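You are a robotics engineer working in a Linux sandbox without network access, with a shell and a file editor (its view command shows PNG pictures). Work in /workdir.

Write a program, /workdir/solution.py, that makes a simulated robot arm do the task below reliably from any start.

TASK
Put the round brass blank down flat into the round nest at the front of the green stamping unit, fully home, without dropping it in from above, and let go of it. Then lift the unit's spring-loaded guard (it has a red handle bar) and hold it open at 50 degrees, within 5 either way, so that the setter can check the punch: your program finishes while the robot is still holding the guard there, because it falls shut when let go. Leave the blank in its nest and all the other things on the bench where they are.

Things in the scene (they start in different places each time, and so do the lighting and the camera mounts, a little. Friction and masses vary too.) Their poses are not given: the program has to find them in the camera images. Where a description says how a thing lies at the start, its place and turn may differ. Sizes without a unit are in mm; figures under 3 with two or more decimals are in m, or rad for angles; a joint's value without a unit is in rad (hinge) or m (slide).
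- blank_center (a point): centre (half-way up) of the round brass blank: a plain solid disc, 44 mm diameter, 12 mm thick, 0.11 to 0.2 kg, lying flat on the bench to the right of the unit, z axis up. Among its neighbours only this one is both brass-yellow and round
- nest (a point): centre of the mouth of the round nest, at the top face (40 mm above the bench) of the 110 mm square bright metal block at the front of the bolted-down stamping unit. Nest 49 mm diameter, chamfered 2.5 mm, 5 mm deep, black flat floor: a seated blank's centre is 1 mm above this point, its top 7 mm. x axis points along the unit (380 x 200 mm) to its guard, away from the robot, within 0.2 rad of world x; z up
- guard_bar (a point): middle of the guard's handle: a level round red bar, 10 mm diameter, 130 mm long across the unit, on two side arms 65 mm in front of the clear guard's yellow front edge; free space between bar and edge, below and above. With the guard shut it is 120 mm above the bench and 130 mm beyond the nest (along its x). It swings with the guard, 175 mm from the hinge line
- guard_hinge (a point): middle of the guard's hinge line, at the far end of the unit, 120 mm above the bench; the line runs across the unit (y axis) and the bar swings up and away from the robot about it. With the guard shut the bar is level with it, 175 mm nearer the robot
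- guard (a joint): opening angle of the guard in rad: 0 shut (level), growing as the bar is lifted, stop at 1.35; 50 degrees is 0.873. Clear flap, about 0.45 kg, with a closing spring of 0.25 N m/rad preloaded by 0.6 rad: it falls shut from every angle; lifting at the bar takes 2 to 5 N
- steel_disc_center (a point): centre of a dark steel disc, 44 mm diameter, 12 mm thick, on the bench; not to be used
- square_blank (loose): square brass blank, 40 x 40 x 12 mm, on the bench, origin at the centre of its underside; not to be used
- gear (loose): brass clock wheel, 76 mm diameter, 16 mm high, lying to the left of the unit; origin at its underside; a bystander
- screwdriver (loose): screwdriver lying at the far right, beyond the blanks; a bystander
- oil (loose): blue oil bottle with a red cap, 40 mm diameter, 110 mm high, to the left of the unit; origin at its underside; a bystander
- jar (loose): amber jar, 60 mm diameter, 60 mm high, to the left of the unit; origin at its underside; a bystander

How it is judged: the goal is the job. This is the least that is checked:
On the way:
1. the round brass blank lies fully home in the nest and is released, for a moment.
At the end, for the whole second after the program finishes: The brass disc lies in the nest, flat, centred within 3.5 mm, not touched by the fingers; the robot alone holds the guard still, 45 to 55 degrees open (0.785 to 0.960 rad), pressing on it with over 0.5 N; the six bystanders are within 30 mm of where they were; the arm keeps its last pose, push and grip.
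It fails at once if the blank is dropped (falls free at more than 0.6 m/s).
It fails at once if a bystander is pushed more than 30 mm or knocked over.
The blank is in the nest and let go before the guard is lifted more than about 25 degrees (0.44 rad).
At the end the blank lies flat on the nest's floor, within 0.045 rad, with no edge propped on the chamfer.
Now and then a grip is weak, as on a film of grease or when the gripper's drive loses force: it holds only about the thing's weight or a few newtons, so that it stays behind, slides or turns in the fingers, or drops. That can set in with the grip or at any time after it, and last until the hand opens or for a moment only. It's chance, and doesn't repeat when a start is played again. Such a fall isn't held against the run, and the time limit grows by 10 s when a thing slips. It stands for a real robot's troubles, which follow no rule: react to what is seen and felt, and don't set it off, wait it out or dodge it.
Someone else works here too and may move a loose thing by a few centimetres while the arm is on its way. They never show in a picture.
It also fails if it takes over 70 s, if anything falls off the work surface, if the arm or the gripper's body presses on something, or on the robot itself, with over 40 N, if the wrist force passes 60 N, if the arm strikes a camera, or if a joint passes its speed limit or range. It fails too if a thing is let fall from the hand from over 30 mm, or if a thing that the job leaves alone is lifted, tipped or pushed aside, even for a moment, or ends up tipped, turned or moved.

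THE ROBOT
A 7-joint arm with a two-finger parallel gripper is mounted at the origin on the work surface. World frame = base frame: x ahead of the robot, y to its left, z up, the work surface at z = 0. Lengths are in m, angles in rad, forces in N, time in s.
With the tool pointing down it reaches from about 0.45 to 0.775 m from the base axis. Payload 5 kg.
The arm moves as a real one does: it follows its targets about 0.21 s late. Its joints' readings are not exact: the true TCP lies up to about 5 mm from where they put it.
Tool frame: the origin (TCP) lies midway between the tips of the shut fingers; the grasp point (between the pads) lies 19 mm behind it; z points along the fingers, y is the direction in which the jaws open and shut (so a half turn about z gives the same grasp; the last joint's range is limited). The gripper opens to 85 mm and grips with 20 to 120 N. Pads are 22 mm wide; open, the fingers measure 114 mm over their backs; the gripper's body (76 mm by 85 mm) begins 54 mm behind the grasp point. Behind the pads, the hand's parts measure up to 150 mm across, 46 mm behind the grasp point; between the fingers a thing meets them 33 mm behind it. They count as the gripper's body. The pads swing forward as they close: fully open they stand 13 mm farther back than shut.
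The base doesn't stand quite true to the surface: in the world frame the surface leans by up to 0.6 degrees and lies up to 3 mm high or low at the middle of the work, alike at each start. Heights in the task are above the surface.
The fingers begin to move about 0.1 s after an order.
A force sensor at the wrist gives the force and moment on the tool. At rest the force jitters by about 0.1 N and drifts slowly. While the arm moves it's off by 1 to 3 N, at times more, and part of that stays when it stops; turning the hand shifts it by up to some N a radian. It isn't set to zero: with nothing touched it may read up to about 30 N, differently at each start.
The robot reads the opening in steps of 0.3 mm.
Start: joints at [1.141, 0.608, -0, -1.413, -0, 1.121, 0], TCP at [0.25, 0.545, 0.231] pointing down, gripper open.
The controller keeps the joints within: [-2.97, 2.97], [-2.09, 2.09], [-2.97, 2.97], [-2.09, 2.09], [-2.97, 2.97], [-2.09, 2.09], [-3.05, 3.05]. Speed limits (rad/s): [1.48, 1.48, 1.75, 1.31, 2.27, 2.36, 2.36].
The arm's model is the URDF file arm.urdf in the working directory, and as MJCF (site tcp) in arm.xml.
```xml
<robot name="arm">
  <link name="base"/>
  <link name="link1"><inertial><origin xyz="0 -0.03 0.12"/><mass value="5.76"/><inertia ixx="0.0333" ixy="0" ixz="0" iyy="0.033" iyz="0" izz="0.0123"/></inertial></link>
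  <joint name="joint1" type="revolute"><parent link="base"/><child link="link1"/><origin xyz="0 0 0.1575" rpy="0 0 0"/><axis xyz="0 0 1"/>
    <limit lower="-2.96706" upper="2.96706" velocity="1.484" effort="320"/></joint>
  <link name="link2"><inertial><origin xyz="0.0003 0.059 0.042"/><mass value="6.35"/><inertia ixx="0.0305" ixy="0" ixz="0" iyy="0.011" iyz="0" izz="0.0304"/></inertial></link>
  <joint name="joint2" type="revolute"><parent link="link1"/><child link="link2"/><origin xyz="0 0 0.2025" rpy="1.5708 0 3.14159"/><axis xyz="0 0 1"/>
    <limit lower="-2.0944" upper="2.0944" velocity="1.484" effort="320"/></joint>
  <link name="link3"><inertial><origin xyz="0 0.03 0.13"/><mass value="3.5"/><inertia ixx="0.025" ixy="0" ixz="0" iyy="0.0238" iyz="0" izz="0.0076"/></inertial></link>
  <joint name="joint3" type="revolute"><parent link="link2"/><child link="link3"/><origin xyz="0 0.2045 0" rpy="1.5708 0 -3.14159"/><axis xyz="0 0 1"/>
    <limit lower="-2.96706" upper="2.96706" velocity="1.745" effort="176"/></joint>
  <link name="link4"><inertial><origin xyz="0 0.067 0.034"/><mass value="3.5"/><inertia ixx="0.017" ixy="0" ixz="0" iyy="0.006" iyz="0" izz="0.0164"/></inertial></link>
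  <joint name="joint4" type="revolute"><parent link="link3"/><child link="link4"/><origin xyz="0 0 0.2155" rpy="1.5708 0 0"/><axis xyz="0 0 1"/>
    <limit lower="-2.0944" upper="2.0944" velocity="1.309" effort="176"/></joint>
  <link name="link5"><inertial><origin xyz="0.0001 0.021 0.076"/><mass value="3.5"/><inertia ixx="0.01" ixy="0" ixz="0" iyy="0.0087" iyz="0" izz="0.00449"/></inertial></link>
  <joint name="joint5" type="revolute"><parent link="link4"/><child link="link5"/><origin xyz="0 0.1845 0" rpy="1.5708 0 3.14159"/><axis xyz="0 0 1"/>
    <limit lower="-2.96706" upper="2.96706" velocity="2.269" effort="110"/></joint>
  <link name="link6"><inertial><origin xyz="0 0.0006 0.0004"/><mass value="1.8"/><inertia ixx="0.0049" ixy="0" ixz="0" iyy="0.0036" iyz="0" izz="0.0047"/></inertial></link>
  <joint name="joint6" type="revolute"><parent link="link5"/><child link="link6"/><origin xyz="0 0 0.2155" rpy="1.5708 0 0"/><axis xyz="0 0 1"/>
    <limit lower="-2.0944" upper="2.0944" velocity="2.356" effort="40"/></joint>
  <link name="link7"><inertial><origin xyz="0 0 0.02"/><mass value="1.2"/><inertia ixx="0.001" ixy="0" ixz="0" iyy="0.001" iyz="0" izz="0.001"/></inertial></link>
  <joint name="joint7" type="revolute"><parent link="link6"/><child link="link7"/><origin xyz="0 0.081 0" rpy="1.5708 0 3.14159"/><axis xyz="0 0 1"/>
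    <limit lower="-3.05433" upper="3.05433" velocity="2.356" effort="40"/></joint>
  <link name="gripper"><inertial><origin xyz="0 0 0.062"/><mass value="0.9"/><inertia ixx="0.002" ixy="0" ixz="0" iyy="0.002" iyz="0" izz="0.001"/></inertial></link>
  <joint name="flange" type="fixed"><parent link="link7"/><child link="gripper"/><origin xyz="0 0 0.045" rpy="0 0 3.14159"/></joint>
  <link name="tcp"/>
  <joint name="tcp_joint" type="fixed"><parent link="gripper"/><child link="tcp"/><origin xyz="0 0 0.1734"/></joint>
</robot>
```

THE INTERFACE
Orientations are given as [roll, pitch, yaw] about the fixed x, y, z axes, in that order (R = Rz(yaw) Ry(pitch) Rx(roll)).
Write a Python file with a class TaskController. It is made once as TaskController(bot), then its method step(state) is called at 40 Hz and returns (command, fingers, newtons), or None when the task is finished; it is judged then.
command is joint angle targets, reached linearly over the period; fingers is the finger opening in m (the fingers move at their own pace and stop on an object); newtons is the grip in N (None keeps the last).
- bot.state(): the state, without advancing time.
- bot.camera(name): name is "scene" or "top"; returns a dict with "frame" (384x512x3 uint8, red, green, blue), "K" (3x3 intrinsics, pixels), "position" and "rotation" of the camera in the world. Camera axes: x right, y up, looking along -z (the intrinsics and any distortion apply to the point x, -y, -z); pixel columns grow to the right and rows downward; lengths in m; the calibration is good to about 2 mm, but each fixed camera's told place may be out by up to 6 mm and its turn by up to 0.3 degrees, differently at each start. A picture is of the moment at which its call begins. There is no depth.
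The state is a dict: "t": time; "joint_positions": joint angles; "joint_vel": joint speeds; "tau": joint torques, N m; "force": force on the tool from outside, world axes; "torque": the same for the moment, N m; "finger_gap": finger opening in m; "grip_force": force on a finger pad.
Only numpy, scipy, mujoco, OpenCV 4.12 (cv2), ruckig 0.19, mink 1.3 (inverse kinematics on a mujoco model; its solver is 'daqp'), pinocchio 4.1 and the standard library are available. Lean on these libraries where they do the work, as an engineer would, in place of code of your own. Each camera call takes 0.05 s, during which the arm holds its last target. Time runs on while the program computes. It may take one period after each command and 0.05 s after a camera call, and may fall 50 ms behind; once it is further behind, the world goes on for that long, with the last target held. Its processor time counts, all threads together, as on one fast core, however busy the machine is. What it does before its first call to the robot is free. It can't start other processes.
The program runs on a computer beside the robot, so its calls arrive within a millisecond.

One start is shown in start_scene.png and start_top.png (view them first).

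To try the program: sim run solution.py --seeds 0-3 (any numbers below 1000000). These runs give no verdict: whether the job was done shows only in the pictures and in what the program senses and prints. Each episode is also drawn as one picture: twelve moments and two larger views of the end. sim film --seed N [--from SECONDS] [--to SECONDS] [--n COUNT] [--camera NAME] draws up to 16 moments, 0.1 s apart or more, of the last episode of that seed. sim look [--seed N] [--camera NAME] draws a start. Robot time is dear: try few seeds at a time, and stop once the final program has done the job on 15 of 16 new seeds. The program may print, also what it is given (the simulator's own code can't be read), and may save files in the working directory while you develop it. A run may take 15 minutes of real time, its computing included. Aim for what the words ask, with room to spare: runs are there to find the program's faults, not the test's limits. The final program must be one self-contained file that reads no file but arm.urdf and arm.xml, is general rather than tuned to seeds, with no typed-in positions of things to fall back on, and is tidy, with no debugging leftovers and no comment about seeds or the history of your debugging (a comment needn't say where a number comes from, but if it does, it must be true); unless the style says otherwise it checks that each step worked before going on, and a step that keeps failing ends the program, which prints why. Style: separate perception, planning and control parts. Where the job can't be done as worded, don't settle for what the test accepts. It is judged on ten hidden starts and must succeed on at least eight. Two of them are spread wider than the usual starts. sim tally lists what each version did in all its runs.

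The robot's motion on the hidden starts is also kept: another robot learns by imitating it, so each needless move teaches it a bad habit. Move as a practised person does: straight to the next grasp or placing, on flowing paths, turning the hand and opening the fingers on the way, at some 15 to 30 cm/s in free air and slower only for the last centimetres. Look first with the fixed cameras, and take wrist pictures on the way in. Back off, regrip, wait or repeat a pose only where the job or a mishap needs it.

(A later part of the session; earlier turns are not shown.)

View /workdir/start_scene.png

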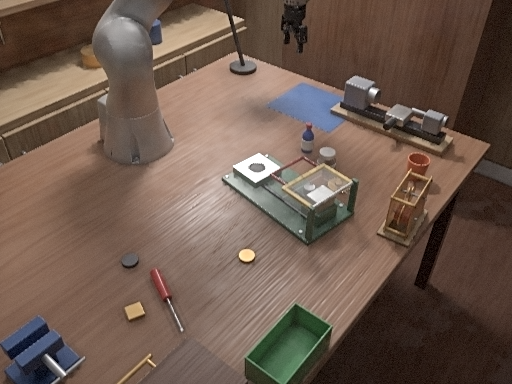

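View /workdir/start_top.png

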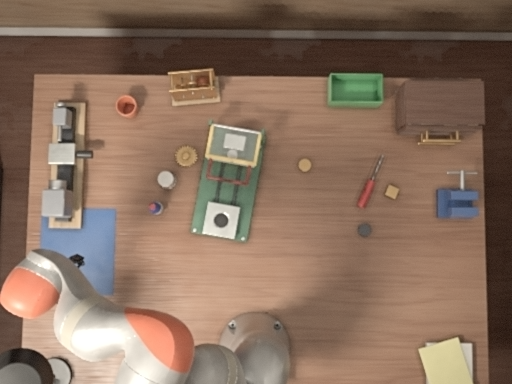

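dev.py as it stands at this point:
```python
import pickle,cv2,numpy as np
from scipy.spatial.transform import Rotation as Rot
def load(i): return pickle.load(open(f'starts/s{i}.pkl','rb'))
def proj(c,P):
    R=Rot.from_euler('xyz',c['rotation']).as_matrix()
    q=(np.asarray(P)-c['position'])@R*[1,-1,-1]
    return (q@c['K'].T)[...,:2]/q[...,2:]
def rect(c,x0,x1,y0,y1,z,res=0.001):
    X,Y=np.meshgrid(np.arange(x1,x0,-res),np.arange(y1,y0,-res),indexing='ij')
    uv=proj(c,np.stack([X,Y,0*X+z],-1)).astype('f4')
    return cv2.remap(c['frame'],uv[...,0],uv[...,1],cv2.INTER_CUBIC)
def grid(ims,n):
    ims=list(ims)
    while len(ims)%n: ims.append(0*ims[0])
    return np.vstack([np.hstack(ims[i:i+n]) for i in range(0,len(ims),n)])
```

```bash
cd /workdir; cat > solution.py <<'E'
"""Seat the round brass blank in the stamping unit's nest, then hold the guard open.

The cameras and the arm are each off by more than the nest's clearance, so perception
keeps one Kalman filter over their errors and the places of the things. It is fed with
sightings of the nest, the blank and the fingers, and with the heights of touches.

Parts: perception (where things are), planning (which way to go), control (how the arm
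follows), and the task, which strings them together and checks each step.

A "point" is in the bench frame (z = 0 on the surface). A "pose" is in the coordinates
of the arm's readings: [x, y, z, lean about x, lean about y, heading of the jaws].
"""
from collections import deque
from dataclasses import dataclass

import cv2
import mink
import mujoco
import numpy as np
from ruckig import ControlInterface, InputParameter, OutputParameter, Result, Ruckig
from scipy.interpolate import BSpline
from scipy.optimize import approx_fprime, least_squares
from scipy.spatial.transform import Rotation
from scipy.special import expit

PERIOD = 0.025
UP = np.array([0.0, 0.0, 1.0])

# The things. Unit frame: origin on the bench under the nest, x towards the guard.
BLANK_RADIUS, BLANK_HEIGHT = 0.022, 0.012
NEST_RADIUS, NEST_CHAMFER, NEST_DEPTH = 0.0245, 0.0025, 0.005
BLOCK_HALF, BLOCK_TOP, PLATE_TOP = 0.055, 0.040, 0.012
NEST_FLOOR = BLOCK_TOP - NEST_DEPTH
HINGE_X, HINGE_Z, BAR_REACH, BAR_HALF = 0.305, 0.120, 0.175, 0.065
FRAME_REACH, FRAME_HALF = 0.106, 0.079
GUARD_ANGLE = np.radians(50)
# Outlines as (x from, x to, half width).
BLOCK = (-BLOCK_HALF, BLOCK_HALF, BLOCK_HALF)
PLATE = (-0.060, 0.320, 0.100)
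HANDLE = (0.125, 0.195, 0.070)
FLAP = (0.190, 0.315, 0.095)

# The hand.
PAD_HALF_WIDTH, PAD_THICKNESS, PAD_LENGTH = 0.011, 0.0075, 0.0375
KNUCKLE_HALF_SPAN, KNUCKLE_HALF_WIDTH = 0.070, 0.020
GRIP_HEIGHT = 0.0065  # fingertips above the blank's underside: they clear the block
BAR_DEPTH = 0.020     # bar behind the TCP
BLANK_OPENING, RELEASE_OPENING, BAR_OPENING = 0.066, 0.056, 0.040
BLANK_SQUEEZE = 0.030  # ordered opening; the fingers only get there without the blank
BLANK_GRIP, BAR_GRIP = 40.0, 20.0


class Mishap(Exception):
    """A step went wrong in a way that another try can mend."""


class Failure(Exception):
    """The job cannot be finished."""


def direction(angle):
    return np.array([np.cos(angle), np.sin(angle), 0.0])


def at_height(point, z):
    return np.array([point[0], point[1], z])


def nearest_heading(heading, to):
    """The one of the equivalent jaw headings (half a turn apart) nearest to `to`."""
    return to + (heading - to + np.pi / 2) % np.pi - np.pi / 2


def tip_setback(gap):
    """How far behind the TCP the fingertips stand: the pads swing on a link."""
    return 0.0572 - np.sqrt(0.0575 ** 2 - (gap / 2 - 0.0057) ** 2)


@dataclass
class Hand:
    """The TCP and its axes as the joints read them, and the finger opening."""
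    position: np.ndarray
    axes: np.ndarray
    gap: float


@dataclass
class Unit:
    """Geometry of the stamping unit, placed on the bench."""
    origin: np.ndarray
    yaw: float

    @property
    def axes(self):
        return np.column_stack([direction(self.yaw), direction(self.yaw + np.pi / 2), UP])

    def distance(self, points, outline):
        """Level distance of points from an outline; zero inside it."""
        local = (np.asarray(points) - self.origin) @ self.axes
        dx = np.maximum(outline[0] - local[..., 0], local[..., 0] - outline[1])
        dy = np.abs(local[..., 1]) - outline[2]
        return np.hypot(np.maximum(dx, 0), np.maximum(dy, 0))

    def guard_distance(self, points):
        return np.minimum(self.distance(points, HANDLE), self.distance(points, FLAP))

    def on_guard(self, angle, reach=BAR_REACH, side=0.0):
        """Points of the guard, `reach` from the hinge line and `side` along it."""
        local = np.broadcast_arrays(HINGE_X - reach * np.cos(angle), side,
                                    HINGE_Z + reach * np.sin(angle))
        return self.origin + np.stack(local, axis=-1) @ self.axes.T


# ----------------------------------------------------------------------------------------
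# Perception
# ----------------------------------------------------------------------------------------

CELL = 0.002  # size of a pixel in a plan view


def project(matrix, points):
    image = np.asarray(points) @ matrix[:, :3].T + matrix[:, 3]
    return image[..., :2] / image[..., 2:]


class View:
    """A picture and the 3x4 matrix that takes bench points into it."""

    def __init__(self, name, frame, matrix):
        self.name, self.frame, self.matrix = name, frame.astype(np.float32), matrix
        self.eye = -np.linalg.solve(matrix[:, :3], matrix[:, 3])

    def pixel(self, points):
        return project(self.matrix, points)

    def point(self, pixel, z):
        """Where a pixel's ray meets the level z."""
        ray = np.linalg.solve(self.matrix[:, :3], np.append(pixel, 1.0))
        return self.eye + ray * (z - self.eye[2]) / ray[2]

    def colours(self, points):
        """Colours at a two-dimensional array of points."""
        pixels = self.pixel(points).astype(np.float32)
        return cv2.remap(self.frame, pixels, None, cv2.INTER_LINEAR,
                         borderMode=cv2.BORDER_REPLICATE)

    def plan(self, centre, half):
        """The level through `centre` as seen from above: its points and their colours."""
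        steps = np.arange(-round(half / CELL), round(half / CELL) + 1) * CELL
        points = centre + np.stack(np.meshgrid(steps, steps, [0.0], indexing="ij"), -1)[:, :, 0]
        return points, self.colours(points)


def chroma(colours):
    return np.moveaxis(colours / (colours.sum(axis=-1, keepdims=True) + 30), -1, 0)


def brassiness(colours):
    """About 0.1 on brass and yellow paint, 0 on wood, steel and green paint."""
    r, g, b = chroma(colours)
    return np.minimum.reduce([2 * g - r - b + 0.04, g - b - 0.02, r - b])


def redness(colours):
    r, g, b = chroma(colours)
    return r - 2 * g + b


def greenness(colours):
    r, g, _ = chroma(colours)
    return g - r


def ring_mean(image, inner, outer):
    """Mean of a plan view over a ring around each of its pixels."""
    n = int(outer / CELL)
    radius = np.hypot(*np.mgrid[-n:n + 1, -n:n + 1]) * CELL
    ring = ((radius >= inner) & (radius <= outer)).astype(np.float32)
    return cv2.filter2D(image.astype(np.float32), -1, ring / ring.sum())


def circle(centre, radius):
    angles = np.linspace(0, 2 * np.pi, 24, endpoint=False)
    return centre + radius * np.column_stack([np.cos(angles), np.sin(angles), 0 * angles])


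def box(origin, axes, xs, ys, zs):
    return origin + np.array([[x, y, z] for x in xs for y in ys for z in zs]) @ axes.T


def hull(pixels):
    return cv2.convexHull(np.asarray(pixels, np.float32))[:, 0]


def overlap(first, second):
    return cv2.intersectConvexConvex(hull(first), hull(second))[1][:, 0]


def pixels_within(view, outlines, but_not=()):
    """(column, row) of the pixels inside some convex outlines and outside others."""
    mask = np.zeros(view.frame.shape[:2], np.uint8)
    for shapes, value in ((outlines, 1), (but_not, 0)):
        for shape in shapes:
            cv2.fillConvexPoly(mask, np.round(hull(shape)).astype(np.int32), value)
    found = cv2.findNonZero(mask)
    return np.zeros((0, 2), int) if found is None else found[:, 0]


class Sketch:
    """Convex patches of plain colour, laid back to front over a background.

    Sliding the sketch until it explains the picture best places a thing to a fraction of
    a pixel. The colours are solved for on the way, so the lighting does not matter.
    """
    BLUR = 0.35  # softness of an edge, pixels

    def __init__(self, frame, window, outlines, backdrop=None):
        self.seen = self.channels(frame[window[:, 1], window[:, 0]])
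        columns = [np.ones((len(window), 1)), (window - window.mean(axis=0)) / 10]
        if backdrop is not None:
            columns.append(backdrop[window[:, 1], window[:, 0]] / 100)
        self.background = np.hstack(columns)
        self.patches = []
        for outline in outlines:
            corners = hull(outline).astype(float)
            edges = np.roll(corners, -1, axis=0) - corners
            normals = edges[:, ::-1] * [1, -1] / np.linalg.norm(edges, axis=1, keepdims=True)
            beyond = normals @ window.T - np.sum(normals * corners, axis=1, keepdims=True)
            self.patches.append((normals, beyond))

    @staticmethod
    def channels(colours):
        """Brightness and two colour differences, which shadows and grain disturb less."""
        return colours @ np.array([[1 / 3, 1, 0], [1 / 3, -1, 1], [1 / 3, 0, -1]])

    def errors(self, shift):
        columns, clear = [], 1.0
        for normals, beyond in reversed(self.patches):
            cover = expit(-(beyond - (normals @ shift)[:, None]).max(axis=0) / self.BLUR)
            columns.append(cover * clear)
            clear = clear * (1 - cover)
        design = np.column_stack(columns + [self.background * clear[:, None]])
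        normal = design.T @ design + 1e-3 * np.eye(design.shape[1])
        return (design @ np.linalg.solve(normal, design.T @ self.seen) - self.seen).ravel()

    def fit(self):
        """The shift in pixels that fits best."""
        return least_squares(self.errors, np.zeros(2), method="lm", xtol=3e-3, ftol=1e-4,
                             diff_step=1e-4, max_nfev=40).x


def search_nest(view, centre, half):
    """Rough place of the dark round floor in a grey block on a green plate, or None."""
    points, colours = view.plan(at_height(centre, BLOCK_TOP), half + 0.1)
    grey = np.log(colours.min(axis=-1) + 10)
    score = ring_mean(grey, 0.032, 0.050) - ring_mean(grey, 0, 0.021)
    score[np.abs(points - points.mean(axis=(0, 1))).max(axis=-1) > half] = 0
    if view.name == "top":
        score[ring_mean(greenness(colours), 0.070, 0.095) < -0.02] = 0
    best = np.unravel_index(score.argmax(), score.shape)
    return points[best] if score[best] > 0.15 else None


def fit_nest(view, mouth):
    """Pixel of the middle of the nest's mouth."""
    rim = view.pixel(circle(mouth, NEST_RADIUS + NEST_CHAMFER))
    inside = [overlap(rim, view.pixel(circle(mouth - depth * UP, NEST_RADIUS)))
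              for depth in (NEST_CHAMFER, NEST_DEPTH)]
    window = pixels_within(view, [view.pixel(circle(mouth, 0.042))])
    face = np.median(view.colours(circle(mouth, 0.038)[None])[0], axis=0)
    without_glints = np.minimum(view.frame, 1.05 * face)
    return view.pixel(mouth) + Sketch(without_glints, window, inside).fit()


def guard_match(view, units, angles):
    """How well the red handle and yellow frame show, for each unit and guard angle."""
    def outline(near, far, half):
        reach, side = np.linspace(near, far, 20), np.linspace(0.4 * half, half, 10)
        return (np.concatenate([reach, reach, np.full(20, far)]),
                np.concatenate([np.full(20, -half), np.full(20, half), -side, side]))

    def colours(reach, side):
        return view.colours(np.array([unit.on_guard(angle, reach, side)
                                      for unit in units for angle in angles]))

    handle = colours(*outline(FRAME_REACH + 0.012, BAR_REACH, BAR_HALF))
    frame = colours(*outline(0.02, FRAME_REACH, FRAME_HALF))
    return redness(handle).clip(0, 0.2).mean(axis=1) + brassiness(frame).clip(0, 0.1).mean(axis=1)


def peak_of(values, scores):
    """Middle of the top of the highest peak."""
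    weights = np.maximum(scores - (0.8 * scores.max() + 0.2 * np.median(scores)), 0)
    return np.average(values, weights=weights + 1e-12)


def squareness(view, top):
    """Fourfold ripple along a blob's rim, as a share of its contrast: 0 when round."""
    angles = np.linspace(0, 2 * np.pi, 48, endpoint=False)
    spokes = np.column_stack([np.cos(angles), np.sin(angles), 0 * angles])
    radii = np.array([0.010, 0.021, 0.023, 0.025, 0.036])
    rings = Sketch.channels(view.colours(top + radii[:, None, None] * spokes))
    contrast = np.median(rings[0], axis=0) - np.median(rings[-1], axis=0)
    rim = rings[1:-1].mean(axis=0) @ contrast / (contrast @ contrast + 1)
    return 2 * abs(np.mean(rim * np.exp(4j * angles)))


def blank_outlines(view, top):
    face = circle(top, BLANK_RADIUS)
    return [view.pixel(np.vstack([face, face - BLANK_HEIGHT * UP])), view.pixel(face)]


def fit_blank(view, top, hidden=()):
    """Pixel of the middle of the top face of the blank lying free, or None if hidden."""
    window = pixels_within(view, [view.pixel(circle(top - 0.003 * UP, 0.038))], hidden)
    if len(window) < 100:
        return None
    return view.pixel(top) + Sketch(view.frame, window, blank_outlines(view, top)).fit()


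def resting_place(view, unit, pixel):
    """Middle of the blank's top face, from its pixel and what lies under that."""
    on_block = view.point(pixel, BLOCK_TOP + BLANK_HEIGHT)
    if unit.distance(on_block, BLOCK) == 0:
        sunk = view.point(pixel, on_block[2] - NEST_DEPTH / 2)
        over_nest = np.linalg.norm((sunk - unit.origin)[:2]) < BLANK_RADIUS
        return sunk if over_nest else on_block
    on_plate = view.point(pixel, PLATE_TOP + BLANK_HEIGHT)
    return on_plate if unit.distance(on_plate, PLATE) == 0 else view.point(pixel, BLANK_HEIGHT)


def search_blank(view, unit, centre, half, hidden=()):
    """Pixel of the top face of the round brass thing within `half` of `centre`, or None."""
    level = 0.75 * BLANK_HEIGHT
    points, colours = view.plan(at_height(centre, level), half + 0.04)

    def raised(z):
        return points + (view.eye - points) * (z - level) / (view.eye[2] - level)

    brass = brassiness(colours).clip(0, 0.09)
    glare = colours[..., :2].min(axis=-1) > 245
    brass[glare & (unit.distance(raised(BLOCK_TOP), PLATE) > 0)] = 0.09
    score = ring_mean(brass, 0, 0.019) - ring_mean(brass, 0.030, 0.040)
    score[unit.distance(raised(HINGE_Z), FLAP) < 0.005] = 0
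    score[np.abs(points - at_height(centre, level)).max(axis=-1) > half] = 0
    peaks = (score > 0.035) & (score == cv2.dilate(score, np.ones((21, 21), np.uint8)))
    found = []
    for point in points[peaks][np.argsort(-score[peaks])][:3]:
        rough = view.pixel(at_height(point, BLANK_HEIGHT))
        pixel = fit_blank(view, resting_place(view, unit, rough), hidden)
        if pixel is not None and np.linalg.norm(pixel - rough) < 3:
            found.append((squareness(view, resting_place(view, unit, pixel)), tuple(pixel)))
    return np.array(min(found)[1]) if found and min(found)[0] < 0.2 else None


def clutter_near(view, blank):
    """Points of the bench around the blank where something other than wood shows."""
    points, colours = view.plan(at_height(blank, 0.008), 0.11)
    r, g, b = chroma(colours)
    warmth = (r - b).astype(np.float32)
    wood = cv2.medianBlur((warmth.clip(0, 0.5) * 500).astype(np.uint8), 41) / 500
    taken = (warmth < 0.62 * wood) | (brassiness(colours) > 0.055) | (redness(colours) > 0.12)
    taken = cv2.morphologyEx(taken.astype(np.uint8), cv2.MORPH_OPEN, np.ones((2, 2), np.uint8))
    away = np.linalg.norm((points - blank)[..., :2], axis=-1)
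    return points[(taken > 0) & (away > BLANK_RADIUS + 0.012) & (away < 0.08)]


def pad_outlines(view, tcp, axes, gap, margin=0.0):
    """Outlines of the two pads: (those behind what they hold, those in front of it)."""
    tip = -tip_setback(gap)
    behind, in_front = [], []
    for side in (-1, 1):
        corners = box(tcp, axes, (-PAD_HALF_WIDTH - margin, PAD_HALF_WIDTH + margin),
                      (side * (gap / 2 - margin), side * (gap / 2 + PAD_THICKNESS + margin)),
                      (tip + margin, tip - PAD_LENGTH))
        back_shows = side * (view.eye - tcp) @ axes[:, 1] > gap / 2
        (in_front if back_shows else behind).append(view.pixel(corners))
    return behind, in_front


def upper_hand_outlines(view, tcp, axes, gap):
    """Generous outlines of the hand's parts behind the pads."""
    root = -tip_setback(gap) - PAD_LENGTH + 0.002
    outlines = [box(tcp, axes, (-0.04, 0.04), (-0.045, 0.045), (-0.072, -0.20))]
    for side in (-1, 1):
        outlines.append(np.vstack([
            box(tcp, axes, (-0.02, 0.02), (side * gap / 2, side * (gap / 2 + 0.028)), (root,)),
            box(tcp, axes, (-0.02, 0.02), (0, side * KNUCKLE_HALF_SPAN), (-0.10,))]))
    return [view.pixel(corners) for corners in outlines]


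def fit_hand(view, backdrop, tcp, axes, gap, held=None, search=0):
    """Shift in pixels of the fingers, and the blank they hold, from where they should be."""
    def outlines(margin, shift):
        behind, in_front = pad_outlines(view, tcp, axes, gap, margin)
        between = [] if held is None else blank_outlines(view, held)
        if held is not None and margin:
            between = [view.pixel(circle(held - 0.003 * UP, BLANK_RADIUS + 1.5 * margin))]
        return [outline + shift for outline in behind + between + in_front]

    def window(shift):
        upper = [outline + shift for outline in upper_hand_outlines(view, tcp, axes, gap)]
        return pixels_within(view, outlines(0.008, shift), upper)

    shift = np.zeros(2)
    around = window(shift)
    if len(around) < 60:
        return None
    if search:
        pads = pixels_within(view, outlines(0.0, shift))
        inside = np.isin(around @ [1, 1000], pads @ [1, 1000])
        shade = np.log(view.frame.mean(axis=-1) + 20) - np.log(backdrop.mean(axis=-1) + 20)
        shifts = np.mgrid[-search:search + 1, -search:search + 1].reshape(2, -1).T
        spots = np.clip(around + shifts[:, None], 0, np.array(shade.shape[::-1]) - 1)
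        seen = shade[spots[..., 1], spots[..., 0]]
        shift = shifts[np.argmax(seen[:, ~inside].mean(axis=1) - seen[:, inside].mean(axis=1))]
    return shift + Sketch(view.frame, window(shift), outlines(0.0, shift), backdrop).fit()


class Estimate:
    """One guess at everything that is uncertain, and what follows from it."""
    SPREAD = {
        "top": [0.003] * 3 + [0.003] * 3,      # camera's shift and turn
        "scene": [0.003] * 3 + [0.003] * 3,
        "bench": [0.002, 0.005, 0.005],        # height and two slopes
        "arm": [0.002] * 3 + [0.004] * 3,      # TCP error (outward, sideways, up), and per m
        "nest": [0.05, 0.05],
        "blank": [0.05, 0.05],
        "held": [0.01] * 3,                    # top of the gripped blank in the tool frame
    }
    PARTS = {name: slice(end - len(spread), end) for (name, spread), end
             in zip(SPREAD.items(), np.cumsum([len(spread) for spread in SPREAD.values()]))}
    MIDDLE = 0.5  # distance from the base about which the slopes act

    def __init__(self, values):
        self.values = values

    def __getitem__(self, name):
        return self.values[self.PARTS[name]]

    def surface(self, point):
        return self["bench"] @ [1, point[0] - self.MIDDLE, point[1]]

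    def camera(self, name, told):
        K, position, axes = told
        axes = axes @ cv2.Rodrigues(self[name][3:])[0]
        from_bench = np.column_stack([np.eye(3), -position - self[name][:3]])
        from_bench[2] += [self["bench"][1], self["bench"][2], 0, self.surface((0, 0))]
        return K @ np.diag([1, -1, -1]) @ axes.T @ from_bench

    def arm_error(self, position):
        """What to add to a reading of the TCP to get its point in the bench frame."""
        radius = np.hypot(*position[:2])
        out, side, up = self["arm"][:3] + self["arm"][3:] * (radius - self.MIDDLE)
        x, y = position[:2] / radius
        return np.array([out * x - side * y, out * y + side * x, up - self.surface(position)])

    def tcp(self, hand):
        return hand.position + self.arm_error(hand.position)

    def reading_for(self, point):
        return point - self.arm_error(point)

    def held_top(self, hand):
        return self.tcp(hand) + hand.axes @ self["held"]


class Belief:
    """Extended Kalman filter over an Estimate."""

    def __init__(self):
        spread = np.concatenate(list(Estimate.SPREAD.values()))
        self.best, self.covariance = Estimate(np.zeros(len(spread))), np.diag(spread ** 2)

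    def linearise(self, model):
        def evaluate(values):
            return np.atleast_1d(model(Estimate(values)))
        values = self.best.values
        return evaluate(values), np.atleast_2d(approx_fprime(values, evaluate, 1e-6))

    def spread_of(self, model):
        slope = self.linearise(model)[1]
        return slope @ self.covariance @ slope.T

    def update(self, model, measured, noise, gate=5.0):
        """Take in a measurement, unless it is more than `gate` deviations off."""
        expected, slope = self.linearise(model)
        surprise = measured - expected
        inverse = np.linalg.inv(slope @ self.covariance @ slope.T
                                + noise ** 2 * np.eye(len(expected)))
        if surprise @ inverse @ surprise > gate ** 2:
            return False
        gain = self.covariance @ slope.T @ inverse
        self.best = Estimate(self.best.values + gain @ surprise)
        self.covariance -= gain @ slope @ self.covariance
        return True

    def assign(self, name, model, noise):
        """Replace one part by a function of the whole, give or take `noise`."""
        part = Estimate.PARTS[name]
        value, slope = self.linearise(model)
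        change = np.eye(len(self.covariance))
        change[part] = slope
        self.best.values[part] = value
        self.covariance = change @ self.covariance @ change.T
        self.covariance[part, part] += np.diag(np.broadcast_to(noise, value.shape) ** 2)


class Perception:
    """Takes the pictures and keeps what is known about the scene."""
    PIXEL_NOISE = 0.25

    def __init__(self, bot):
        self.bot, self.belief, self.told = bot, Belief(), {}
        self.yaw = self.backdrop = self.clutter = None
        self.blank_level = BLANK_HEIGHT

    @property
    def best(self):
        return self.belief.best

    @property
    def unit(self):
        return Unit(at_height(self.best["nest"], 0.0), self.yaw)

    @property
    def blank(self):
        """Middle of the top face of the blank, where it was last seen lying."""
        return at_height(self.best["blank"], self.blank_level)

    def heading_across_view(self, point):
        """Jaw heading at which the scene camera looks through between the fingers."""
        sight = point - self.told["scene"][1]
        return np.arctan2(sight[1], sight[0]) + np.pi / 2

    def view(self, name, frame):
        return View(name, frame, self.best.camera(name, self.told[name]))

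    def picture(self, name="scene"):
        shot = self.bot.camera(name)
        axes = Rotation.from_euler("xyz", shot["rotation"]).as_matrix()
        self.told[name] = (shot["K"], shot["position"], axes)
        return self.view(name, shot["frame"])

    def sighting(self, name, point_of, pixel, noise=PIXEL_NOISE):
        return self.belief.update(
            lambda guess: project(guess.camera(name, self.told[name]), point_of(guess)),
            pixel, noise)

    def survey(self):
        """Find the unit and the blank from above, then again from the side."""
        top, scene = self.picture("top"), self.picture("scene")
        mouth = search_nest(top, np.array([0.5, 0.0]), 0.4)
        if mouth is None:
            raise Failure("the nest is not to be seen from above")
        self.belief.assign("nest", lambda _: mouth[:2], 0.05)
        self.sight_nest(top, mouth)
        yaws = np.arange(-0.45, 0.45, 0.004)
        units = [Unit(self.unit.origin, yaw) for yaw in yaws]
        self.yaw = peak_of(yaws, guard_match(top, units, [0.0]))
        self.sight_nest(scene, search_nest(scene, mouth, 0.04))

        top, scene = self.view("top", top.frame), self.view("scene", scene.frame)
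        right_of_unit = self.unit.origin + self.unit.axes @ [0.05, -0.45, 0]
        pixel = search_blank(top, self.unit, right_of_unit, 0.35)
        if pixel is None:
            raise Failure("no round brass blank is to be seen to the right of the unit")
        self.place_blank(top, pixel)
        self.clutter = clutter_near(top, self.blank)
        self.sight_blank(scene, fit_blank(scene, self.blank))

        hole = np.zeros(scene.frame.shape[:2], np.uint8)
        covered = pixels_within(scene, [scene.pixel(circle(self.blank - 0.004 * UP, 0.036))])
        hole[covered[:, 1], covered[:, 0]] = 1
        bare = cv2.inpaint(scene.frame.astype(np.uint8), hole, 3, cv2.INPAINT_TELEA)
        self.backdrop = bare.astype(np.float32)

    def sight_nest(self, view, rough):
        if rough is None or not self.sighting(
                view.name, lambda guess: at_height(guess["nest"], BLOCK_TOP),
                fit_nest(view, rough)):
            raise Failure(f"the {view.name} camera does not confirm the nest")

    def sight_blank(self, view, pixel):
        return pixel is not None and self.sighting(
            view.name, lambda guess: at_height(guess["blank"], self.blank_level), pixel)

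    def place_blank(self, view, pixel):
        """Forget where the blank was and take its place from this pixel."""
        top = resting_place(view, self.unit, pixel)
        self.blank_level = top[2]
        self.belief.assign("blank", lambda _: top[:2], 0.05)
        self.sight_blank(view, pixel)

    def behind_hand(self, view, hand):
        tcp = self.best.tcp(hand)
        behind, in_front = pad_outlines(view, tcp, hand.axes, hand.gap, 0.003)
        return behind + in_front + upper_hand_outlines(view, tcp, hand.axes, hand.gap)

    def follow_blank(self, view, hand):
        """Keep track of the blank and its neighbours. False if it is not to be seen."""
        hidden = self.behind_hand(view, hand)
        pixel = search_blank(view, self.unit, self.blank, 0.09, hidden)
        if pixel is None:
            return False
        if np.linalg.norm(pixel - view.pixel(self.blank)) > 1.0:
            self.place_blank(view, pixel)
        self.clutter = clutter_near(view, self.blank)
        return True

    def find_lost_blank(self, view, hand, half):
        pixel = search_blank(view, self.unit, self.best.tcp(hand), half,
                             self.behind_hand(view, hand))
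        if pixel is not None:
            self.place_blank(view, pixel)
            self.clutter = clutter_near(view, self.blank)
        return pixel is not None

    def sight_fingers(self, view, hand):
        tcp = self.best.tcp(hand)
        shift = fit_hand(view, self.backdrop, tcp, hand.axes, hand.gap, search=6)
        if shift is not None:
            self.sighting(view.name, lambda guess: guess.tcp(hand), view.pixel(tcp) + shift, 0.4)

    def sight_held_blank(self, view, hand):
        top = self.best.held_top(hand)
        shift = fit_hand(view, self.backdrop, self.best.tcp(hand), hand.axes,
                         2 * BLANK_RADIUS, held=top)
        if shift is not None:
            self.sighting(view.name, lambda guess: guess.held_top(hand),
                          view.pixel(top) + shift, 0.3)

    def fingertips_touched(self, hand, level):
        """False if the touch was too high or too low to have been on that level."""
        return self.belief.update(lambda guess: guess.tcp(hand)[2] + tip_setback(hand.gap),
                                  level, 0.0002, gate=3.5)

    def blank_touched(self, hand, level):
        self.belief.update(lambda guess: guess.held_top(hand)[2] - BLANK_HEIGHT, level, 0.0003)

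    def blank_gripped(self, hand):
        """The jaws centre the blank between them and leave the rest of its place as it is."""
        def in_hand(guess):
            offset = at_height(guess["blank"], self.blank_level) - guess.tcp(hand)
            return hand.axes.T @ offset * [1, 0, 1]
        self.belief.assign("held", in_hand, [0.0005, 0.0004, 0.0003])

    def aim_spread(self, hand):
        """Covariance of the held blank's level offset from the nest."""
        return self.belief.spread_of(lambda guess: guess.held_top(hand)[:2] - guess["nest"])

    def seating_error(self, view, hand):
        """How far the blank seems to lie from its seat; infinite if it is not there."""
        seat = at_height(self.best["nest"], NEST_FLOOR + BLANK_HEIGHT)
        pixel = fit_blank(view, seat, self.behind_hand(view, hand))
        if pixel is None:
            return np.inf
        top = view.point(pixel, seat[2])
        face = view.colours(circle(top, 0.012)[None])[0]
        floor = self.view(view.name, self.backdrop).colours(circle(top, 0.012)[None])[0]
        if np.median(brassiness(face)) < 0.03 and face.mean() < floor.mean() + 50:
            return np.inf
        return np.linalg.norm(top - seat)

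    def guard_angle(self, view):
        angles = np.arange(-0.1, 1.4, 0.005)
        return peak_of(angles, guard_match(view, [self.unit], angles))


# ----------------------------------------------------------------------------------------
# Planning
# ----------------------------------------------------------------------------------------

INNER_REACH = 0.418  # the elbow's limit, with the tool pointing down
BAR_LEAN = 0.28      # hooks the near finger under the bar, so that friction need not carry it
TURN_RATE = 1.3


@dataclass
class Route:
    """Poses along a way, its top speed, and the length at its end that is to be crept."""
    poses: np.ndarray
    speed: float
    creep: float = 0.0

    def __post_init__(self):
        steps = np.linalg.norm(np.diff(self.poses[:, :3], axis=0), axis=1) + 1e-9
        self.marks = np.concatenate([[0.0], np.cumsum(steps)])
        self.length = self.marks[-1]
        turning = np.linalg.norm(np.diff(self.poses[:, 3:], axis=0), axis=1) / steps
        self.speed = min(self.speed, TURN_RATE / max(turning.max(), 1e-9))

    def pose(self, distance):
        return np.array([np.interp(distance, self.marks, column) for column in self.poses.T])


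def curve(corners):
    """A smooth line from the first corner to the last that cuts those in between."""
    degree = min(2, len(corners) - 1)
    knots = np.pad(np.linspace(0, 1, len(corners) - degree + 1), degree, mode="edge")
    return BSpline(knots, np.array(corners), degree)(np.linspace(0, 1, 200))


def route_along(points, start, goal, speed, turn=(0.0, 0.85), probe=0.0):
    """Follow the points, turning over the share `turn` of them, then creep `probe` down."""
    way = np.concatenate([[0.0], np.cumsum(np.linalg.norm(np.diff(points, axis=0), axis=1))])
    share = np.clip((way / (way[-1] + 1e-9) - turn[0]) / (turn[1] - turn[0]), 0, 1)[:, None]
    poses = np.hstack([points, start[3:] + (goal[3:] - start[3:]) * share ** 2 * (3 - 2 * share)])
    if probe:
        poses = np.vstack([poses, poses[-1] - [0, 0, probe, 0, 0, 0]])
    return Route(poses, speed, probe)


def upright(position, heading):
    return np.concatenate([position, [0.0, 0.0, heading]])


def straight_route(start, goal, speed, probe=0.0):
    return route_along(curve([start[:3], goal[:3]]), start, goal, speed, (0.0, 1.0), probe)


def straightest(corners_via, start, goal, clearance=lambda points: np.inf):
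    """The curve with the least sideways bow that keeps within reach and in the clear."""
    along = (goal - start)[:2]
    aside = direction(np.arctan2(along[1], along[0]) + np.pi / 2)
    inner = min(INNER_REACH, np.hypot(*start[:2]), np.hypot(*goal[:2]))
    options = []
    for bow in sorted(np.arange(-0.25, 0.255, 0.01), key=abs):
        points = curve(corners_via((start + goal) / 2 + bow * aside))
        margin = min(np.hypot(*points[:, :2].T).min() - inner + 0.001, clearance(points))
        if margin >= 0:
            return points
        options.append((margin, points))
    return max(options, key=lambda option: option[0])[1]


def route_to_blank(start, goal, probe):
    """Over whatever stands in between, and down onto the blank from above."""
    here, there = start[:3], goal[:3]
    distance = np.linalg.norm((there - here)[:2])
    if distance < 0.35:
        height = max(here[2], there[2] + 0.05)
        points = curve([here, at_height(here + 0.2 * (there - here), height),
                        at_height(there, height), there])
        return route_along(points, start, goal, 0.20, (0.0, 0.7), probe)

    def corners(middle):
        last = there + 0.2 * (middle - there) / np.linalg.norm((middle - there)[:2])
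        return [here, at_height(middle, 0.205), at_height(last, 0.19),
                at_height(there, 0.15), there]
    return route_along(straightest(corners, here, there), start, goal, 0.28, probe=probe)


def route_to_nest(start, goal, unit, probe):
    """Low over the bench and wide of the guard's handle, ending straight down."""
    here, there = start[:3], goal[:3]
    height = there[2] + 0.022

    def corners(middle):
        return [here, at_height(here, height - 0.01), at_height(middle, height),
                at_height(there, height), there]

    def clearance(points):
        room = unit.guard_distance(points)
        return room.min() - min(KNUCKLE_HALF_SPAN + 0.025, room[0])
    return route_along(straightest(corners, here, there, clearance), start, goal, 0.25,
                       (0.1, 0.85), probe)


def bar_pose(estimate, unit, angle, heading):
    """Pose in which the bar of the guard, open by `angle`, lies between the pads."""
    lean = -BAR_LEAN * unit.axes[:, 1]
    fingers = Rotation.from_rotvec(lean).apply(-UP)
    position = estimate.reading_for(unit.on_guard(angle) + BAR_DEPTH * fingers)
    return np.concatenate([position, lean[:2], [nearest_heading(unit.yaw, heading)]])


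def route_to_bar(start, goal):
    """Up off the blank, over the bar and down along the fingers."""
    here, there = start[:3], goal[:3]
    above = there + 0.075 * Rotation.from_rotvec([*goal[3:5], 0]).apply(UP)
    points = curve([here, at_height(here, above[2] - 0.015), above, there])
    return route_along(points, start, goal, 0.18, (0.12, 0.8))


def route_with_guard(start, estimate, unit, from_angle, to_angle):
    """The bar's arc, carried on from where the hand is."""
    bar = unit.on_guard(np.linspace(from_angle, to_angle, 60))
    readings = np.array([estimate.reading_for(point) for point in bar])
    return route_along(start[:3] + readings - readings[0], start, start, 0.12)


def finger_room(headings, blank, clutter, unit):
    """For each jaw heading, the room that the open hand has around the blank."""
    jaws = np.array([direction(heading) for heading in headings])
    across = np.cross(UP, jaws)

    def footprint(half_span, half_width):
        return blank + np.array([u * jaws + v * across for u in (-half_span, 0, half_span)
                                 for v in (-half_width, half_width)])

    finger_back = BLANK_OPENING / 2 + PAD_THICKNESS + 0.003
    room = unit.guard_distance(footprint(KNUCKLE_HALF_SPAN, KNUCKLE_HALF_WIDTH)).min(axis=0)
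    if blank[2] < BLOCK_TOP:
        fingers = footprint(finger_back, PAD_HALF_WIDTH)
        room = np.minimum(room, unit.distance(fingers, BLOCK).min(axis=0))
    if blank[2] < PLATE_TOP + BLANK_HEIGHT / 2 and len(clutter):
        offsets = clutter - blank
        beyond = np.abs(offsets @ jaws.T) - finger_back
        beside = np.abs(offsets @ across.T) - PAD_HALF_WIDTH
        apart = np.hypot(beyond.clip(0), beside.clip(0)) + np.maximum(beyond, beside).clip(None, 0)
        room = np.minimum(room, apart.min(axis=0))
    return room


def grasp_heading(wanted, blank, clutter, unit):
    """The heading nearest the wanted one that leaves the fingers room."""
    turns = np.radians(np.arange(-90, 90, 5))
    room = finger_room(wanted + turns, blank, clutter, unit)
    return wanted + turns[np.argmax(np.minimum(room, 0.014) - 0.003 * np.abs(turns))]


def next_aim(spread, misses):
    """Offset from the nest's supposed place most likely to drop in, given those that did not."""
    step, capture = 0.0005, NEST_RADIUS - BLANK_RADIUS
    offsets = np.moveaxis(np.mgrid[-24:25, -24:25], 0, -1) * step
    precision = np.linalg.inv(spread + 0.0015 ** 2 * np.eye(2))
    chance = (1 + np.einsum("...i,ij,...j", offsets, precision, offsets) / 4) ** -3
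    for miss in misses:
        chance[np.linalg.norm(offsets - miss, axis=-1) < capture + step] = 0
    disc = (np.linalg.norm(offsets, axis=-1) < capture)[18:31, 18:31].astype(float)
    caught = cv2.filter2D(chance, -1, disc, borderType=cv2.BORDER_CONSTANT)
    return offsets[np.unravel_index(caught.argmax(), caught.shape)]


# ----------------------------------------------------------------------------------------
# Control
# ----------------------------------------------------------------------------------------

CREEP_SPEED = 0.007  # the arm is stiff: a touch at this speed peaks near 25 N
TOUCH_FORCE, BUMP_FORCE = 3.0, 15.0


class Profile:
    """Jerk-limited motion of a few coordinates, starting at rest at zero."""

    def __init__(self, speed, acceleration, jerk):
        count = len(speed)
        self.ruckig = Ruckig(count, PERIOD)
        self.order, self.result = InputParameter(count), OutputParameter(count)
        self.order.current_position = self.order.target_position = [0.0] * count
        self.order.max_velocity = speed
        self.order.max_acceleration = acceleration
        self.order.max_jerk = jerk
        self.arrived = True

    @property
    def position(self):
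        return np.array(self.order.current_position)

    def head_for(self, position, velocity=0.0):
        self.order.target_position = list(position)
        self.order.target_velocity = [velocity] * len(position)
        self.arrived = False

    def brake(self):
        self.order.control_interface = ControlInterface.Velocity
        self.head_for(self.position)

    def advance(self):
        if not self.arrived:
            self.arrived = self.ruckig.update(self.order, self.result) != Result.Working
            self.result.pass_to_input(self.order)


class Move:
    """Progress along a route, whose end can be trimmed while under way."""

    def __init__(self, route):
        self.route, self.creeping = route, False
        self.progress = Profile([route.speed], [0.6], [5.0])
        self.progress.head_for([route.length - route.creep], CREEP_SPEED if route.creep else 0.0)
        self.trim = Profile([0.12] * 3 + [1.0] * 3, [0.6] * 3 + [4.0] * 3, [6.0] * 3 + [30.0] * 3)

    @property
    def left(self):
        """Way left to the goal, where any creeping begins."""
        return self.route.length - self.route.creep - self.progress.position[0]

    @property
    def done(self):
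        return self.progress.arrived and self.trim.arrived

    def steer_to(self, goal):
        self.trim.head_for(goal - self.route.pose(self.route.length - self.route.creep))

    def brake(self):
        self.creeping = True
        self.progress.brake()
        self.trim.brake()

    def advance(self):
        self.progress.advance()
        self.trim.advance()
        if self.progress.arrived and self.route.creep and not self.creeping:
            self.creeping = True
            self.progress.order.max_velocity = [CREEP_SPEED]
            self.progress.head_for([self.route.length])
        return self.route.pose(self.progress.position[0]) + self.trim.position


class Arm:
    """Turns poses into joint targets, and readings into what the hand feels."""

    def __init__(self):
        model = mujoco.MjModel.from_xml_path("arm.xml")
        self.ordered, self.measured = mink.Configuration(model), mink.Configuration(model)
        self.reach = mink.FrameTask("tcp", "site", position_cost=50.0, orientation_cost=1.0)
        self.elbow_up = mink.PostureTask(model, cost=[0, 0, 1, 0, 0, 0, 0])
        self.elbow_up.set_target(np.zeros(model.nq))
        self.limits = [mink.ConfigurationLimit(model, min_distance_from_limits=0.008)]
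        self.forces = deque(maxlen=12)
        self.state = self.hand = self.pose = self.move = None
        self.opening, self.grip = 0.085, BLANK_GRIP
        self.give = np.zeros(3)

    def sense(self, state):
        self.state = state
        self.forces.append(state["force"])
        self.measured.update(state["joint_positions"])
        tcp = self.measured.get_transform_frame_to_world("tcp", "site")
        self.hand = Hand(tcp.translation().copy(), tcp.rotation().as_matrix(), state["finger_gap"])
        if self.pose is None:
            self.ordered.update(state["joint_positions"])
            jaws = self.hand.axes[:, 1]
            self.pose = upright(self.hand.position, np.arctan2(jaws[1], jaws[0]))

    @property
    def steady_force(self):
        return np.median(list(self.forces)[:7], axis=0)

    @property
    def jolt(self):
        """Rise of the wrist force over the last few periods; free of offset and drift."""
        return self.state["force"] - self.steady_force

    @property
    def lag(self):
        return np.linalg.norm(self.pose[:3] + self.give - self.hand.position)

    @property
    def still(self):
        return np.abs(self.state["joint_vel"]).max() < 0.015

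    def easy_heading(self, heading, position):
        """Of the equivalent headings, the one that keeps the last joint nearest its middle."""
        return nearest_heading(heading, np.arctan2(position[1], position[0]) - 0.65 * np.pi)

    def start(self, route):
        self.move = Move(route)

    def advance(self):
        if self.move:
            self.pose = self.move.advance()

    def stop_dead(self, back_off):
        """Drop the move, and take back the lead that the target has over the hand."""
        self.move = None
        self.pose[:3] = self.hand.position + back_off - self.give

    def comply(self, axis, unloaded):
        """Give way along an axis to any force beyond the sensor's wander and the load."""
        load = (self.state["force"] - unloaded) @ axis
        self.give += axis * (load - np.clip(load, -6, 6)).clip(-25, 25) * 0.0004 * PERIOD

    def command(self):
        turn = (Rotation.from_rotvec([*self.pose[3:5], 0])
                * Rotation.from_euler("ZYZ", [self.pose[5], np.pi, np.pi / 2]))
        self.reach.set_target(mink.SE3.from_rotation_and_translation(
            mink.SO3.from_matrix(turn.as_matrix()), self.pose[:3] + self.give))
        for _ in range(3):
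            rates = mink.solve_ik(self.ordered, [self.reach, self.elbow_up], PERIOD, "daqp",
                                  damping=1e-4, limits=self.limits)
            self.ordered.integrate_inplace(rates, PERIOD)
        return self.ordered.q.copy(), self.opening, self.grip


# ----------------------------------------------------------------------------------------
# The task
# ----------------------------------------------------------------------------------------

TRIES = 5


class TaskController:
    """The steps are generators: each `yield` lets one control period pass."""

    def __init__(self, bot):
        self.arm, self.eyes = Arm(), Perception(bot)
        self.watch = None  # check that runs every period and raises a Mishap
        self.steps = self.job()

    def step(self, state):
        self.arm.sense(state)
        try:
            next(self.steps)
        except StopIteration:
            return None
        except Failure as failure:
            print(f"Giving up: {failure}.")
            return None
        return self.arm.command()

    def job(self):
        self.eyes.survey()
        yield from self.persist(self.load_blank, self.look_for_blank, "loading the blank")
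        yield from self.persist(self.open_guard, self.return_to_bar, "opening the guard")

    def persist(self, attempt, recover, what):
        for tried in range(TRIES):
            try:
                if tried:
                    yield from recover()
                yield from attempt()
                return
            except Mishap as mishap:
                self.watch = None
                print(f"{self.arm.state['t']:.1f} s, {what}: {mishap}.")
                yield from self.halt()
        raise Failure(f"{what} failed {TRIES} times")

    # Moving and looking

    def tick(self):
        self.arm.advance()
        yield
        if self.watch:
            self.watch()

    def wait_until(self, condition, at_most):
        for _ in range(round(at_most / PERIOD)):
            if condition():
                break
            yield from self.tick()

    def travel(self, until_left=-np.inf):
        """Go on with the move, through what should be free air."""
        arm = self.arm
        while not arm.move.done and arm.move.left > until_left:
            yield from self.tick()
            if np.linalg.norm(arm.jolt) > BUMP_FORCE:
                arm.stop_dead(0.003 * arm.jolt / np.linalg.norm(arm.jolt))
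                raise Mishap("the hand bumped into something")

    def go(self, route):
        self.arm.start(route)
        yield from self.travel()

    def halt(self):
        if self.arm.move:
            self.arm.move.brake()
            yield from self.wait_until(lambda: self.arm.move.done, 1.5)

    def feel_down(self):
        """Finish the move and creep on to a touch. Returns the hand as it was then."""
        arm = self.arm
        while not arm.move.done:
            yield from self.tick()
            if arm.jolt[2] > TOUCH_FORCE:
                arm.stop_dead(0.0004 * UP)
                return arm.hand
        raise Mishap("nothing was felt where there should be a surface")

    def glance(self):
        """Take a picture. It holds the target for two periods; one is made up on each side."""
        self.arm.advance()
        yield from self.tick()
        hand, view = self.arm.hand, self.eyes.picture()
        self.arm.advance()
        yield from self.tick()
        return view, hand

    # The blank

    def load_blank(self):
        yield from self.reach_blank()
        yield from self.grip_blank()
        yield from self.seat_blank()
        yield from self.leave_blank()

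    def pose_at_blank(self, tip_height, gap, heading):
        blank = self.eyes.blank
        tcp = at_height(blank, blank[2] - BLANK_HEIGHT + tip_height - tip_setback(gap))
        return upright(self.eyes.best.reading_for(tcp), heading)

    def reach_blank(self):
        """Set the open fingers down on either side of the blank, to learn the height."""
        arm, eyes = self.arm, self.eyes
        hover = 0.006
        wanted = arm.easy_heading(eyes.heading_across_view(eyes.blank), eyes.blank)
        heading = grasp_heading(wanted, eyes.blank, eyes.clutter, eyes.unit)
        goal = self.pose_at_blank(hover, BLANK_OPENING, heading)
        arm.opening = BLANK_OPENING
        arm.start(route_to_blank(arm.pose, goal, probe=hover + 0.010))
        for way_left, last_look in ((0.30, False), (0.12, False), (0.035, True)):
            if arm.move.left < way_left:
                continue
            yield from self.travel(way_left)
            view, hand = yield from self.glance()
            before, turned = eyes.blank, False
            if not eyes.follow_blank(view, hand) and last_look:
                raise Mishap("the blank is no longer where it was")
            if finger_room([heading], eyes.blank, eyes.clutter, eyes.unit)[0] < 0.003:
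                better = grasp_heading(heading, eyes.blank, eyes.clutter, eyes.unit)
                heading, turned = better, abs(better - heading) > 0.2
            if last_look and (turned or np.linalg.norm(eyes.blank - before) > 0.006):
                raise Mishap("something was moved at the last moment")
            if way_left < 0.2:
                yield from self.tick()
                eyes.sight_fingers(view, hand)
            arm.move.steer_to(self.pose_at_blank(hover, BLANK_OPENING, heading))
        hand = yield from self.feel_down()
        support = eyes.blank_level - BLANK_HEIGHT
        if not eyes.fingertips_touched(hand, BLOCK_TOP if support > NEST_FLOOR else support):
            raise Mishap("the fingers came down on something")

    def grip_blank(self):
        arm = self.arm
        goal = self.pose_at_blank(GRIP_HEIGHT, 2 * BLANK_RADIUS, arm.pose[5])
        arm.start(straight_route(arm.pose, goal, 0.08))
        yield from self.wait_until(lambda: arm.move.done and arm.lag < 0.004, 1.5)
        yield from self.close(BLANK_SQUEEZE, BLANK_GRIP)
        if not 0.038 < arm.hand.gap < 0.048:
            raise Mishap(f"the fingers closed to {1000 * arm.hand.gap:.0f} mm, not on the blank")
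        if arm.state["grip_force"] < BLANK_GRIP / 2:
            raise Mishap("the grip on the blank is weak")
        self.eyes.blank_gripped(arm.hand)

    def close(self, opening, grip, each_period=lambda: None):
        """Close the fingers and wait until they have stopped."""
        arm = self.arm
        arm.opening, arm.grip = opening, grip
        gaps = deque(maxlen=4)
        for period in range(round(1.2 / PERIOD)):
            yield from self.tick()
            each_period()
            gaps.append(arm.hand.gap)
            if period > 10 and np.ptp(gaps) < 0.0004:
                break

    def check_blank_held(self):
        if self.arm.hand.gap < 0.037:
            raise Mishap("the blank slipped out of the fingers")

    def pose_over_nest(self, heading, clearance, offset=(0.0, 0.0)):
        """Pose with the held blank's underside `clearance` above the block."""
        best = self.eyes.best
        top = at_height(best["nest"] + offset, BLOCK_TOP + BLANK_HEIGHT + clearance)
        axes = Rotation.from_euler("ZYZ", [heading, np.pi, np.pi / 2])
        return upright(best.reading_for(top - axes.apply(best["held"])), heading)

    def seat_blank(self):
        """Carry the blank to the nest and lower it until it stands on the floor."""
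        arm, eyes = self.arm, self.eyes
        hover, unit = 0.004, eyes.unit
        probe = hover + NEST_DEPTH + 0.007
        heading = nearest_heading(eyes.heading_across_view(unit.origin),
                                  arm.easy_heading(arm.pose[5], unit.origin))
        heading = arm.easy_heading(heading, unit.origin)
        self.watch = self.check_blank_held
        arm.start(route_to_nest(arm.pose, self.pose_over_nest(heading, hover), unit, probe))
        for way_left in (0.13, 0.03):
            if arm.move.left > way_left:
                yield from self.travel(way_left)
                eyes.sight_held_blank(*(yield from self.glance()))
                arm.move.steer_to(self.pose_over_nest(heading, hover))

        misses = []
        while True:
            hand = yield from self.feel_down()
            above_floor = eyes.best.held_top(hand)[2] - BLANK_HEIGHT - NEST_FLOOR
            deeper = any(miss.position[2] - hand.position[2] > 0.7 * NEST_DEPTH for miss in misses)
            if above_floor < NEST_DEPTH / 2 or deeper:
                break
            if len(misses) == TRIES:
                raise Mishap("the blank does not go into the nest")
            print(f"{arm.state['t']:.1f} s: the blank met the rim; aiming again.")
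            if not misses:
                eyes.blank_touched(hand, BLOCK_TOP)
            misses.append(hand)
            yield from self.go(straight_route(arm.pose, arm.pose + [0, 0, 0.003, 0, 0, 0], 0.05))
            eyes.sight_held_blank(*(yield from self.glance()))
            offset = next_aim(eyes.aim_spread(hand), [eyes.best.held_top(miss)[:2]
                                                      - eyes.best["nest"] for miss in misses])
            goal = self.pose_over_nest(heading, hover, offset)
            goal[2] = arm.pose[2]
            arm.start(straight_route(arm.pose, goal, 0.05, probe))
        self.watch = None
        eyes.blank_touched(hand, NEST_FLOOR)

    def leave_blank(self):
        """Let go and make for the guard's bar, checking the seat on the way."""
        arm, eyes = self.arm, self.eyes
        arm.opening = RELEASE_OPENING
        yield from self.wait_until(lambda: arm.hand.gap > 0.046, 1.0)
        arm.start(route_to_bar(arm.pose, bar_pose(eyes.best, eyes.unit, 0.0, arm.pose[5])))
        yield from self.travel(arm.move.left - 0.085)
        error = eyes.seating_error(*(yield from self.glance()))
        if error > 0.005:
            raise Mishap("the blank is not lying in its seat")
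        arm.opening = BAR_OPENING
        yield from self.travel()

    def look_for_blank(self):
        """Open the hand, get it out of the way and see where the blank has got to."""
        arm, eyes = self.arm, self.eyes
        arm.opening = BLANK_OPENING
        yield from self.wait_until(lambda: arm.hand.gap > 0.050, 1.0)
        for height, half in ((0.06, 0.20), (0.18, 0.45)):
            goal = upright(at_height(arm.pose, max(height, arm.pose[2] + 0.01)), arm.pose[5])
            yield from self.go(straight_route(arm.pose, goal, 0.2))
            if eyes.find_lost_blank(*(yield from self.glance()), half):
                return
        raise Mishap("the blank is not to be seen")

    # The guard

    def check_bar_held(self):
        if not 0.004 < self.arm.hand.gap < 0.016:
            raise Mishap("the bar is not held between the pads")

    def open_guard(self):
        arm, eyes = self.arm, self.eyes
        yield from self.wait_until(lambda: arm.lag < 0.006, 1.0)
        unloaded = arm.steady_force
        yield from self.close(0.0, BAR_GRIP, lambda: arm.comply(arm.hand.axes[:, 1], unloaded))
        self.check_bar_held()
        self.watch = self.check_bar_held
        angle = 0.0
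        for _ in range(3):
            yield from self.swing_guard(angle, GUARD_ANGLE, unloaded)
            yield from self.wait_until(lambda: arm.lag < 0.001, 1.0)
            view, _ = yield from self.glance()
            angle = eyes.guard_angle(view)
            if abs(angle - GUARD_ANGLE) < np.radians(2.5):
                yield from self.wait_until(lambda: arm.still, 1.0)
                print(f"Done: blank seated, guard held at {np.degrees(angle):.1f} degrees.")
                return
            if abs(angle - GUARD_ANGLE) > np.radians(10):
                break
        raise Mishap(f"the guard stands at {np.degrees(angle):.0f} degrees")

    def carried_angle(self):
        """The guard's angle if its bar were in the middle of the pads."""
        hand, unit = self.arm.hand, self.eyes.unit
        bar = self.eyes.best.tcp(hand) - BAR_DEPTH * hand.axes[:, 2]
        x, _, z = (bar - unit.on_guard(0.0, reach=0.0)) @ unit.axes
        return np.arctan2(z, -x)

    def swing_guard(self, from_angle, to_angle, unloaded):
        """Follow the bar's arc, giving way to any push or pull along the guard."""
        arm, unit = self.arm, self.eyes.unit
        arm.start(route_with_guard(arm.pose, self.eyes.best, unit, from_angle, to_angle))
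        while not arm.move.done:
            yield from self.tick()
            angle = self.carried_angle()
            arm.comply(unit.on_guard(angle, reach=1.0) - unit.on_guard(angle, reach=0.0), unloaded)

    def return_to_bar(self):
        """Lower the guard if it still rests on a finger, and open the hand around its bar."""
        arm, eyes = self.arm, self.eyes
        if arm.hand.gap < 0.004:
            arm.opening = BAR_OPENING
        yield from self.wait_until(lambda: arm.lag < 0.002, 1.0)
        yield from self.swing_guard(self.carried_angle(), 0.0, arm.steady_force)
        arm.opening = BAR_OPENING
        yield from self.wait_until(lambda: arm.hand.gap > BAR_OPENING - 0.003, 1.0)
E
cat > offline.py <<'E'
import sys,time
from dev import *
import solution as S
np.set_printoptions(precision=2,suppress=True,linewidth=200)
class Bot:
    def __init__(s,d,k=0): s.d=d;s.k=k
    def camera(s,n): return s.d[n][s.k]
sq=S.squareness;LOG=[]
def sq2(v,t): r=sq(v,t);LOG.append((v.name,round(r,2)));return r
S.squareness=sq2
up=S.Belief.update
def up2(s,model,meas,noise,gate=5):
    e,H=s.linearise(model);C=H@s.covariance@H.T+noise**2*np.eye(len(e));r=meas-e
    LOG.append('%.1f'%np.sqrt(r@np.linalg.solve(C,r)));return up(s,model,meas,noise,gate)
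S.Belief.update=up2
ims=[]
for i in range(24):
    d=load(i);P=S.Perception(Bot(d));LOG.clear();t=time.process_time();P.survey();t=time.process_time()-t
    top_cl=P.clutter;w=P.heading_across_view(P.blank);h=S.grasp_heading(w,P.blank,P.clutter,P.unit)
    P.bot.k=1;v=P.picture();hand=S.Hand(np.array([.25,.5,.3]),np.diag([1,-1,-1.]),.06);b=P.blank
    t2=time.process_time();ok=P.follow_blank(v,hand);t2=time.process_time()-t2
    px=S.search_blank(v,P.unit,b,.3)
    print(i,'%.0f %.0f ms'%(t*1e3,t2*1e3),P.best['nest']*1e3,'%.3f'%P.yaw,P.blank*1e3,ok,px-v.pixel(b),'guard %.1f'%np.degrees(P.guard_angle(v)),'turn %.0f'%np.degrees(h-w),S.finger_room([h],P.blank,P.clutter,P.unit)*1e3,*LOG)
    for vv,cl in((P.picture('top'),top_cl),(v,P.clutter)):
        pts,col=vv.plan(S.at_height(b,.008),.1);im=cv2.resize(col.astype('u1')[...,::-1],None,fx=2,fy=2)
        for c in cl: im[int((c[0]-b[0]+.101)*1e3),int((c[1]-b[1]+.101)*1e3)]=(255,255,0)
        for sg in(-1,1):
            B=S.box(np.array([.101,.101,0]),np.c_[S.direction(h),S.direction(h+np.pi/2),S.UP],(sg*.033,sg*.0435),(-.011,.011),(0,))
            cv2.fillConvexPoly(im,S.hull(B[:,[1,0]]*1e3).astype('i4'),(0,0,0))
        ims.append(im)
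cv2.imwrite('/tmp/n.png',grid(ims,8))
E
OMP_NUM_THREADS=1 python offline.py
```

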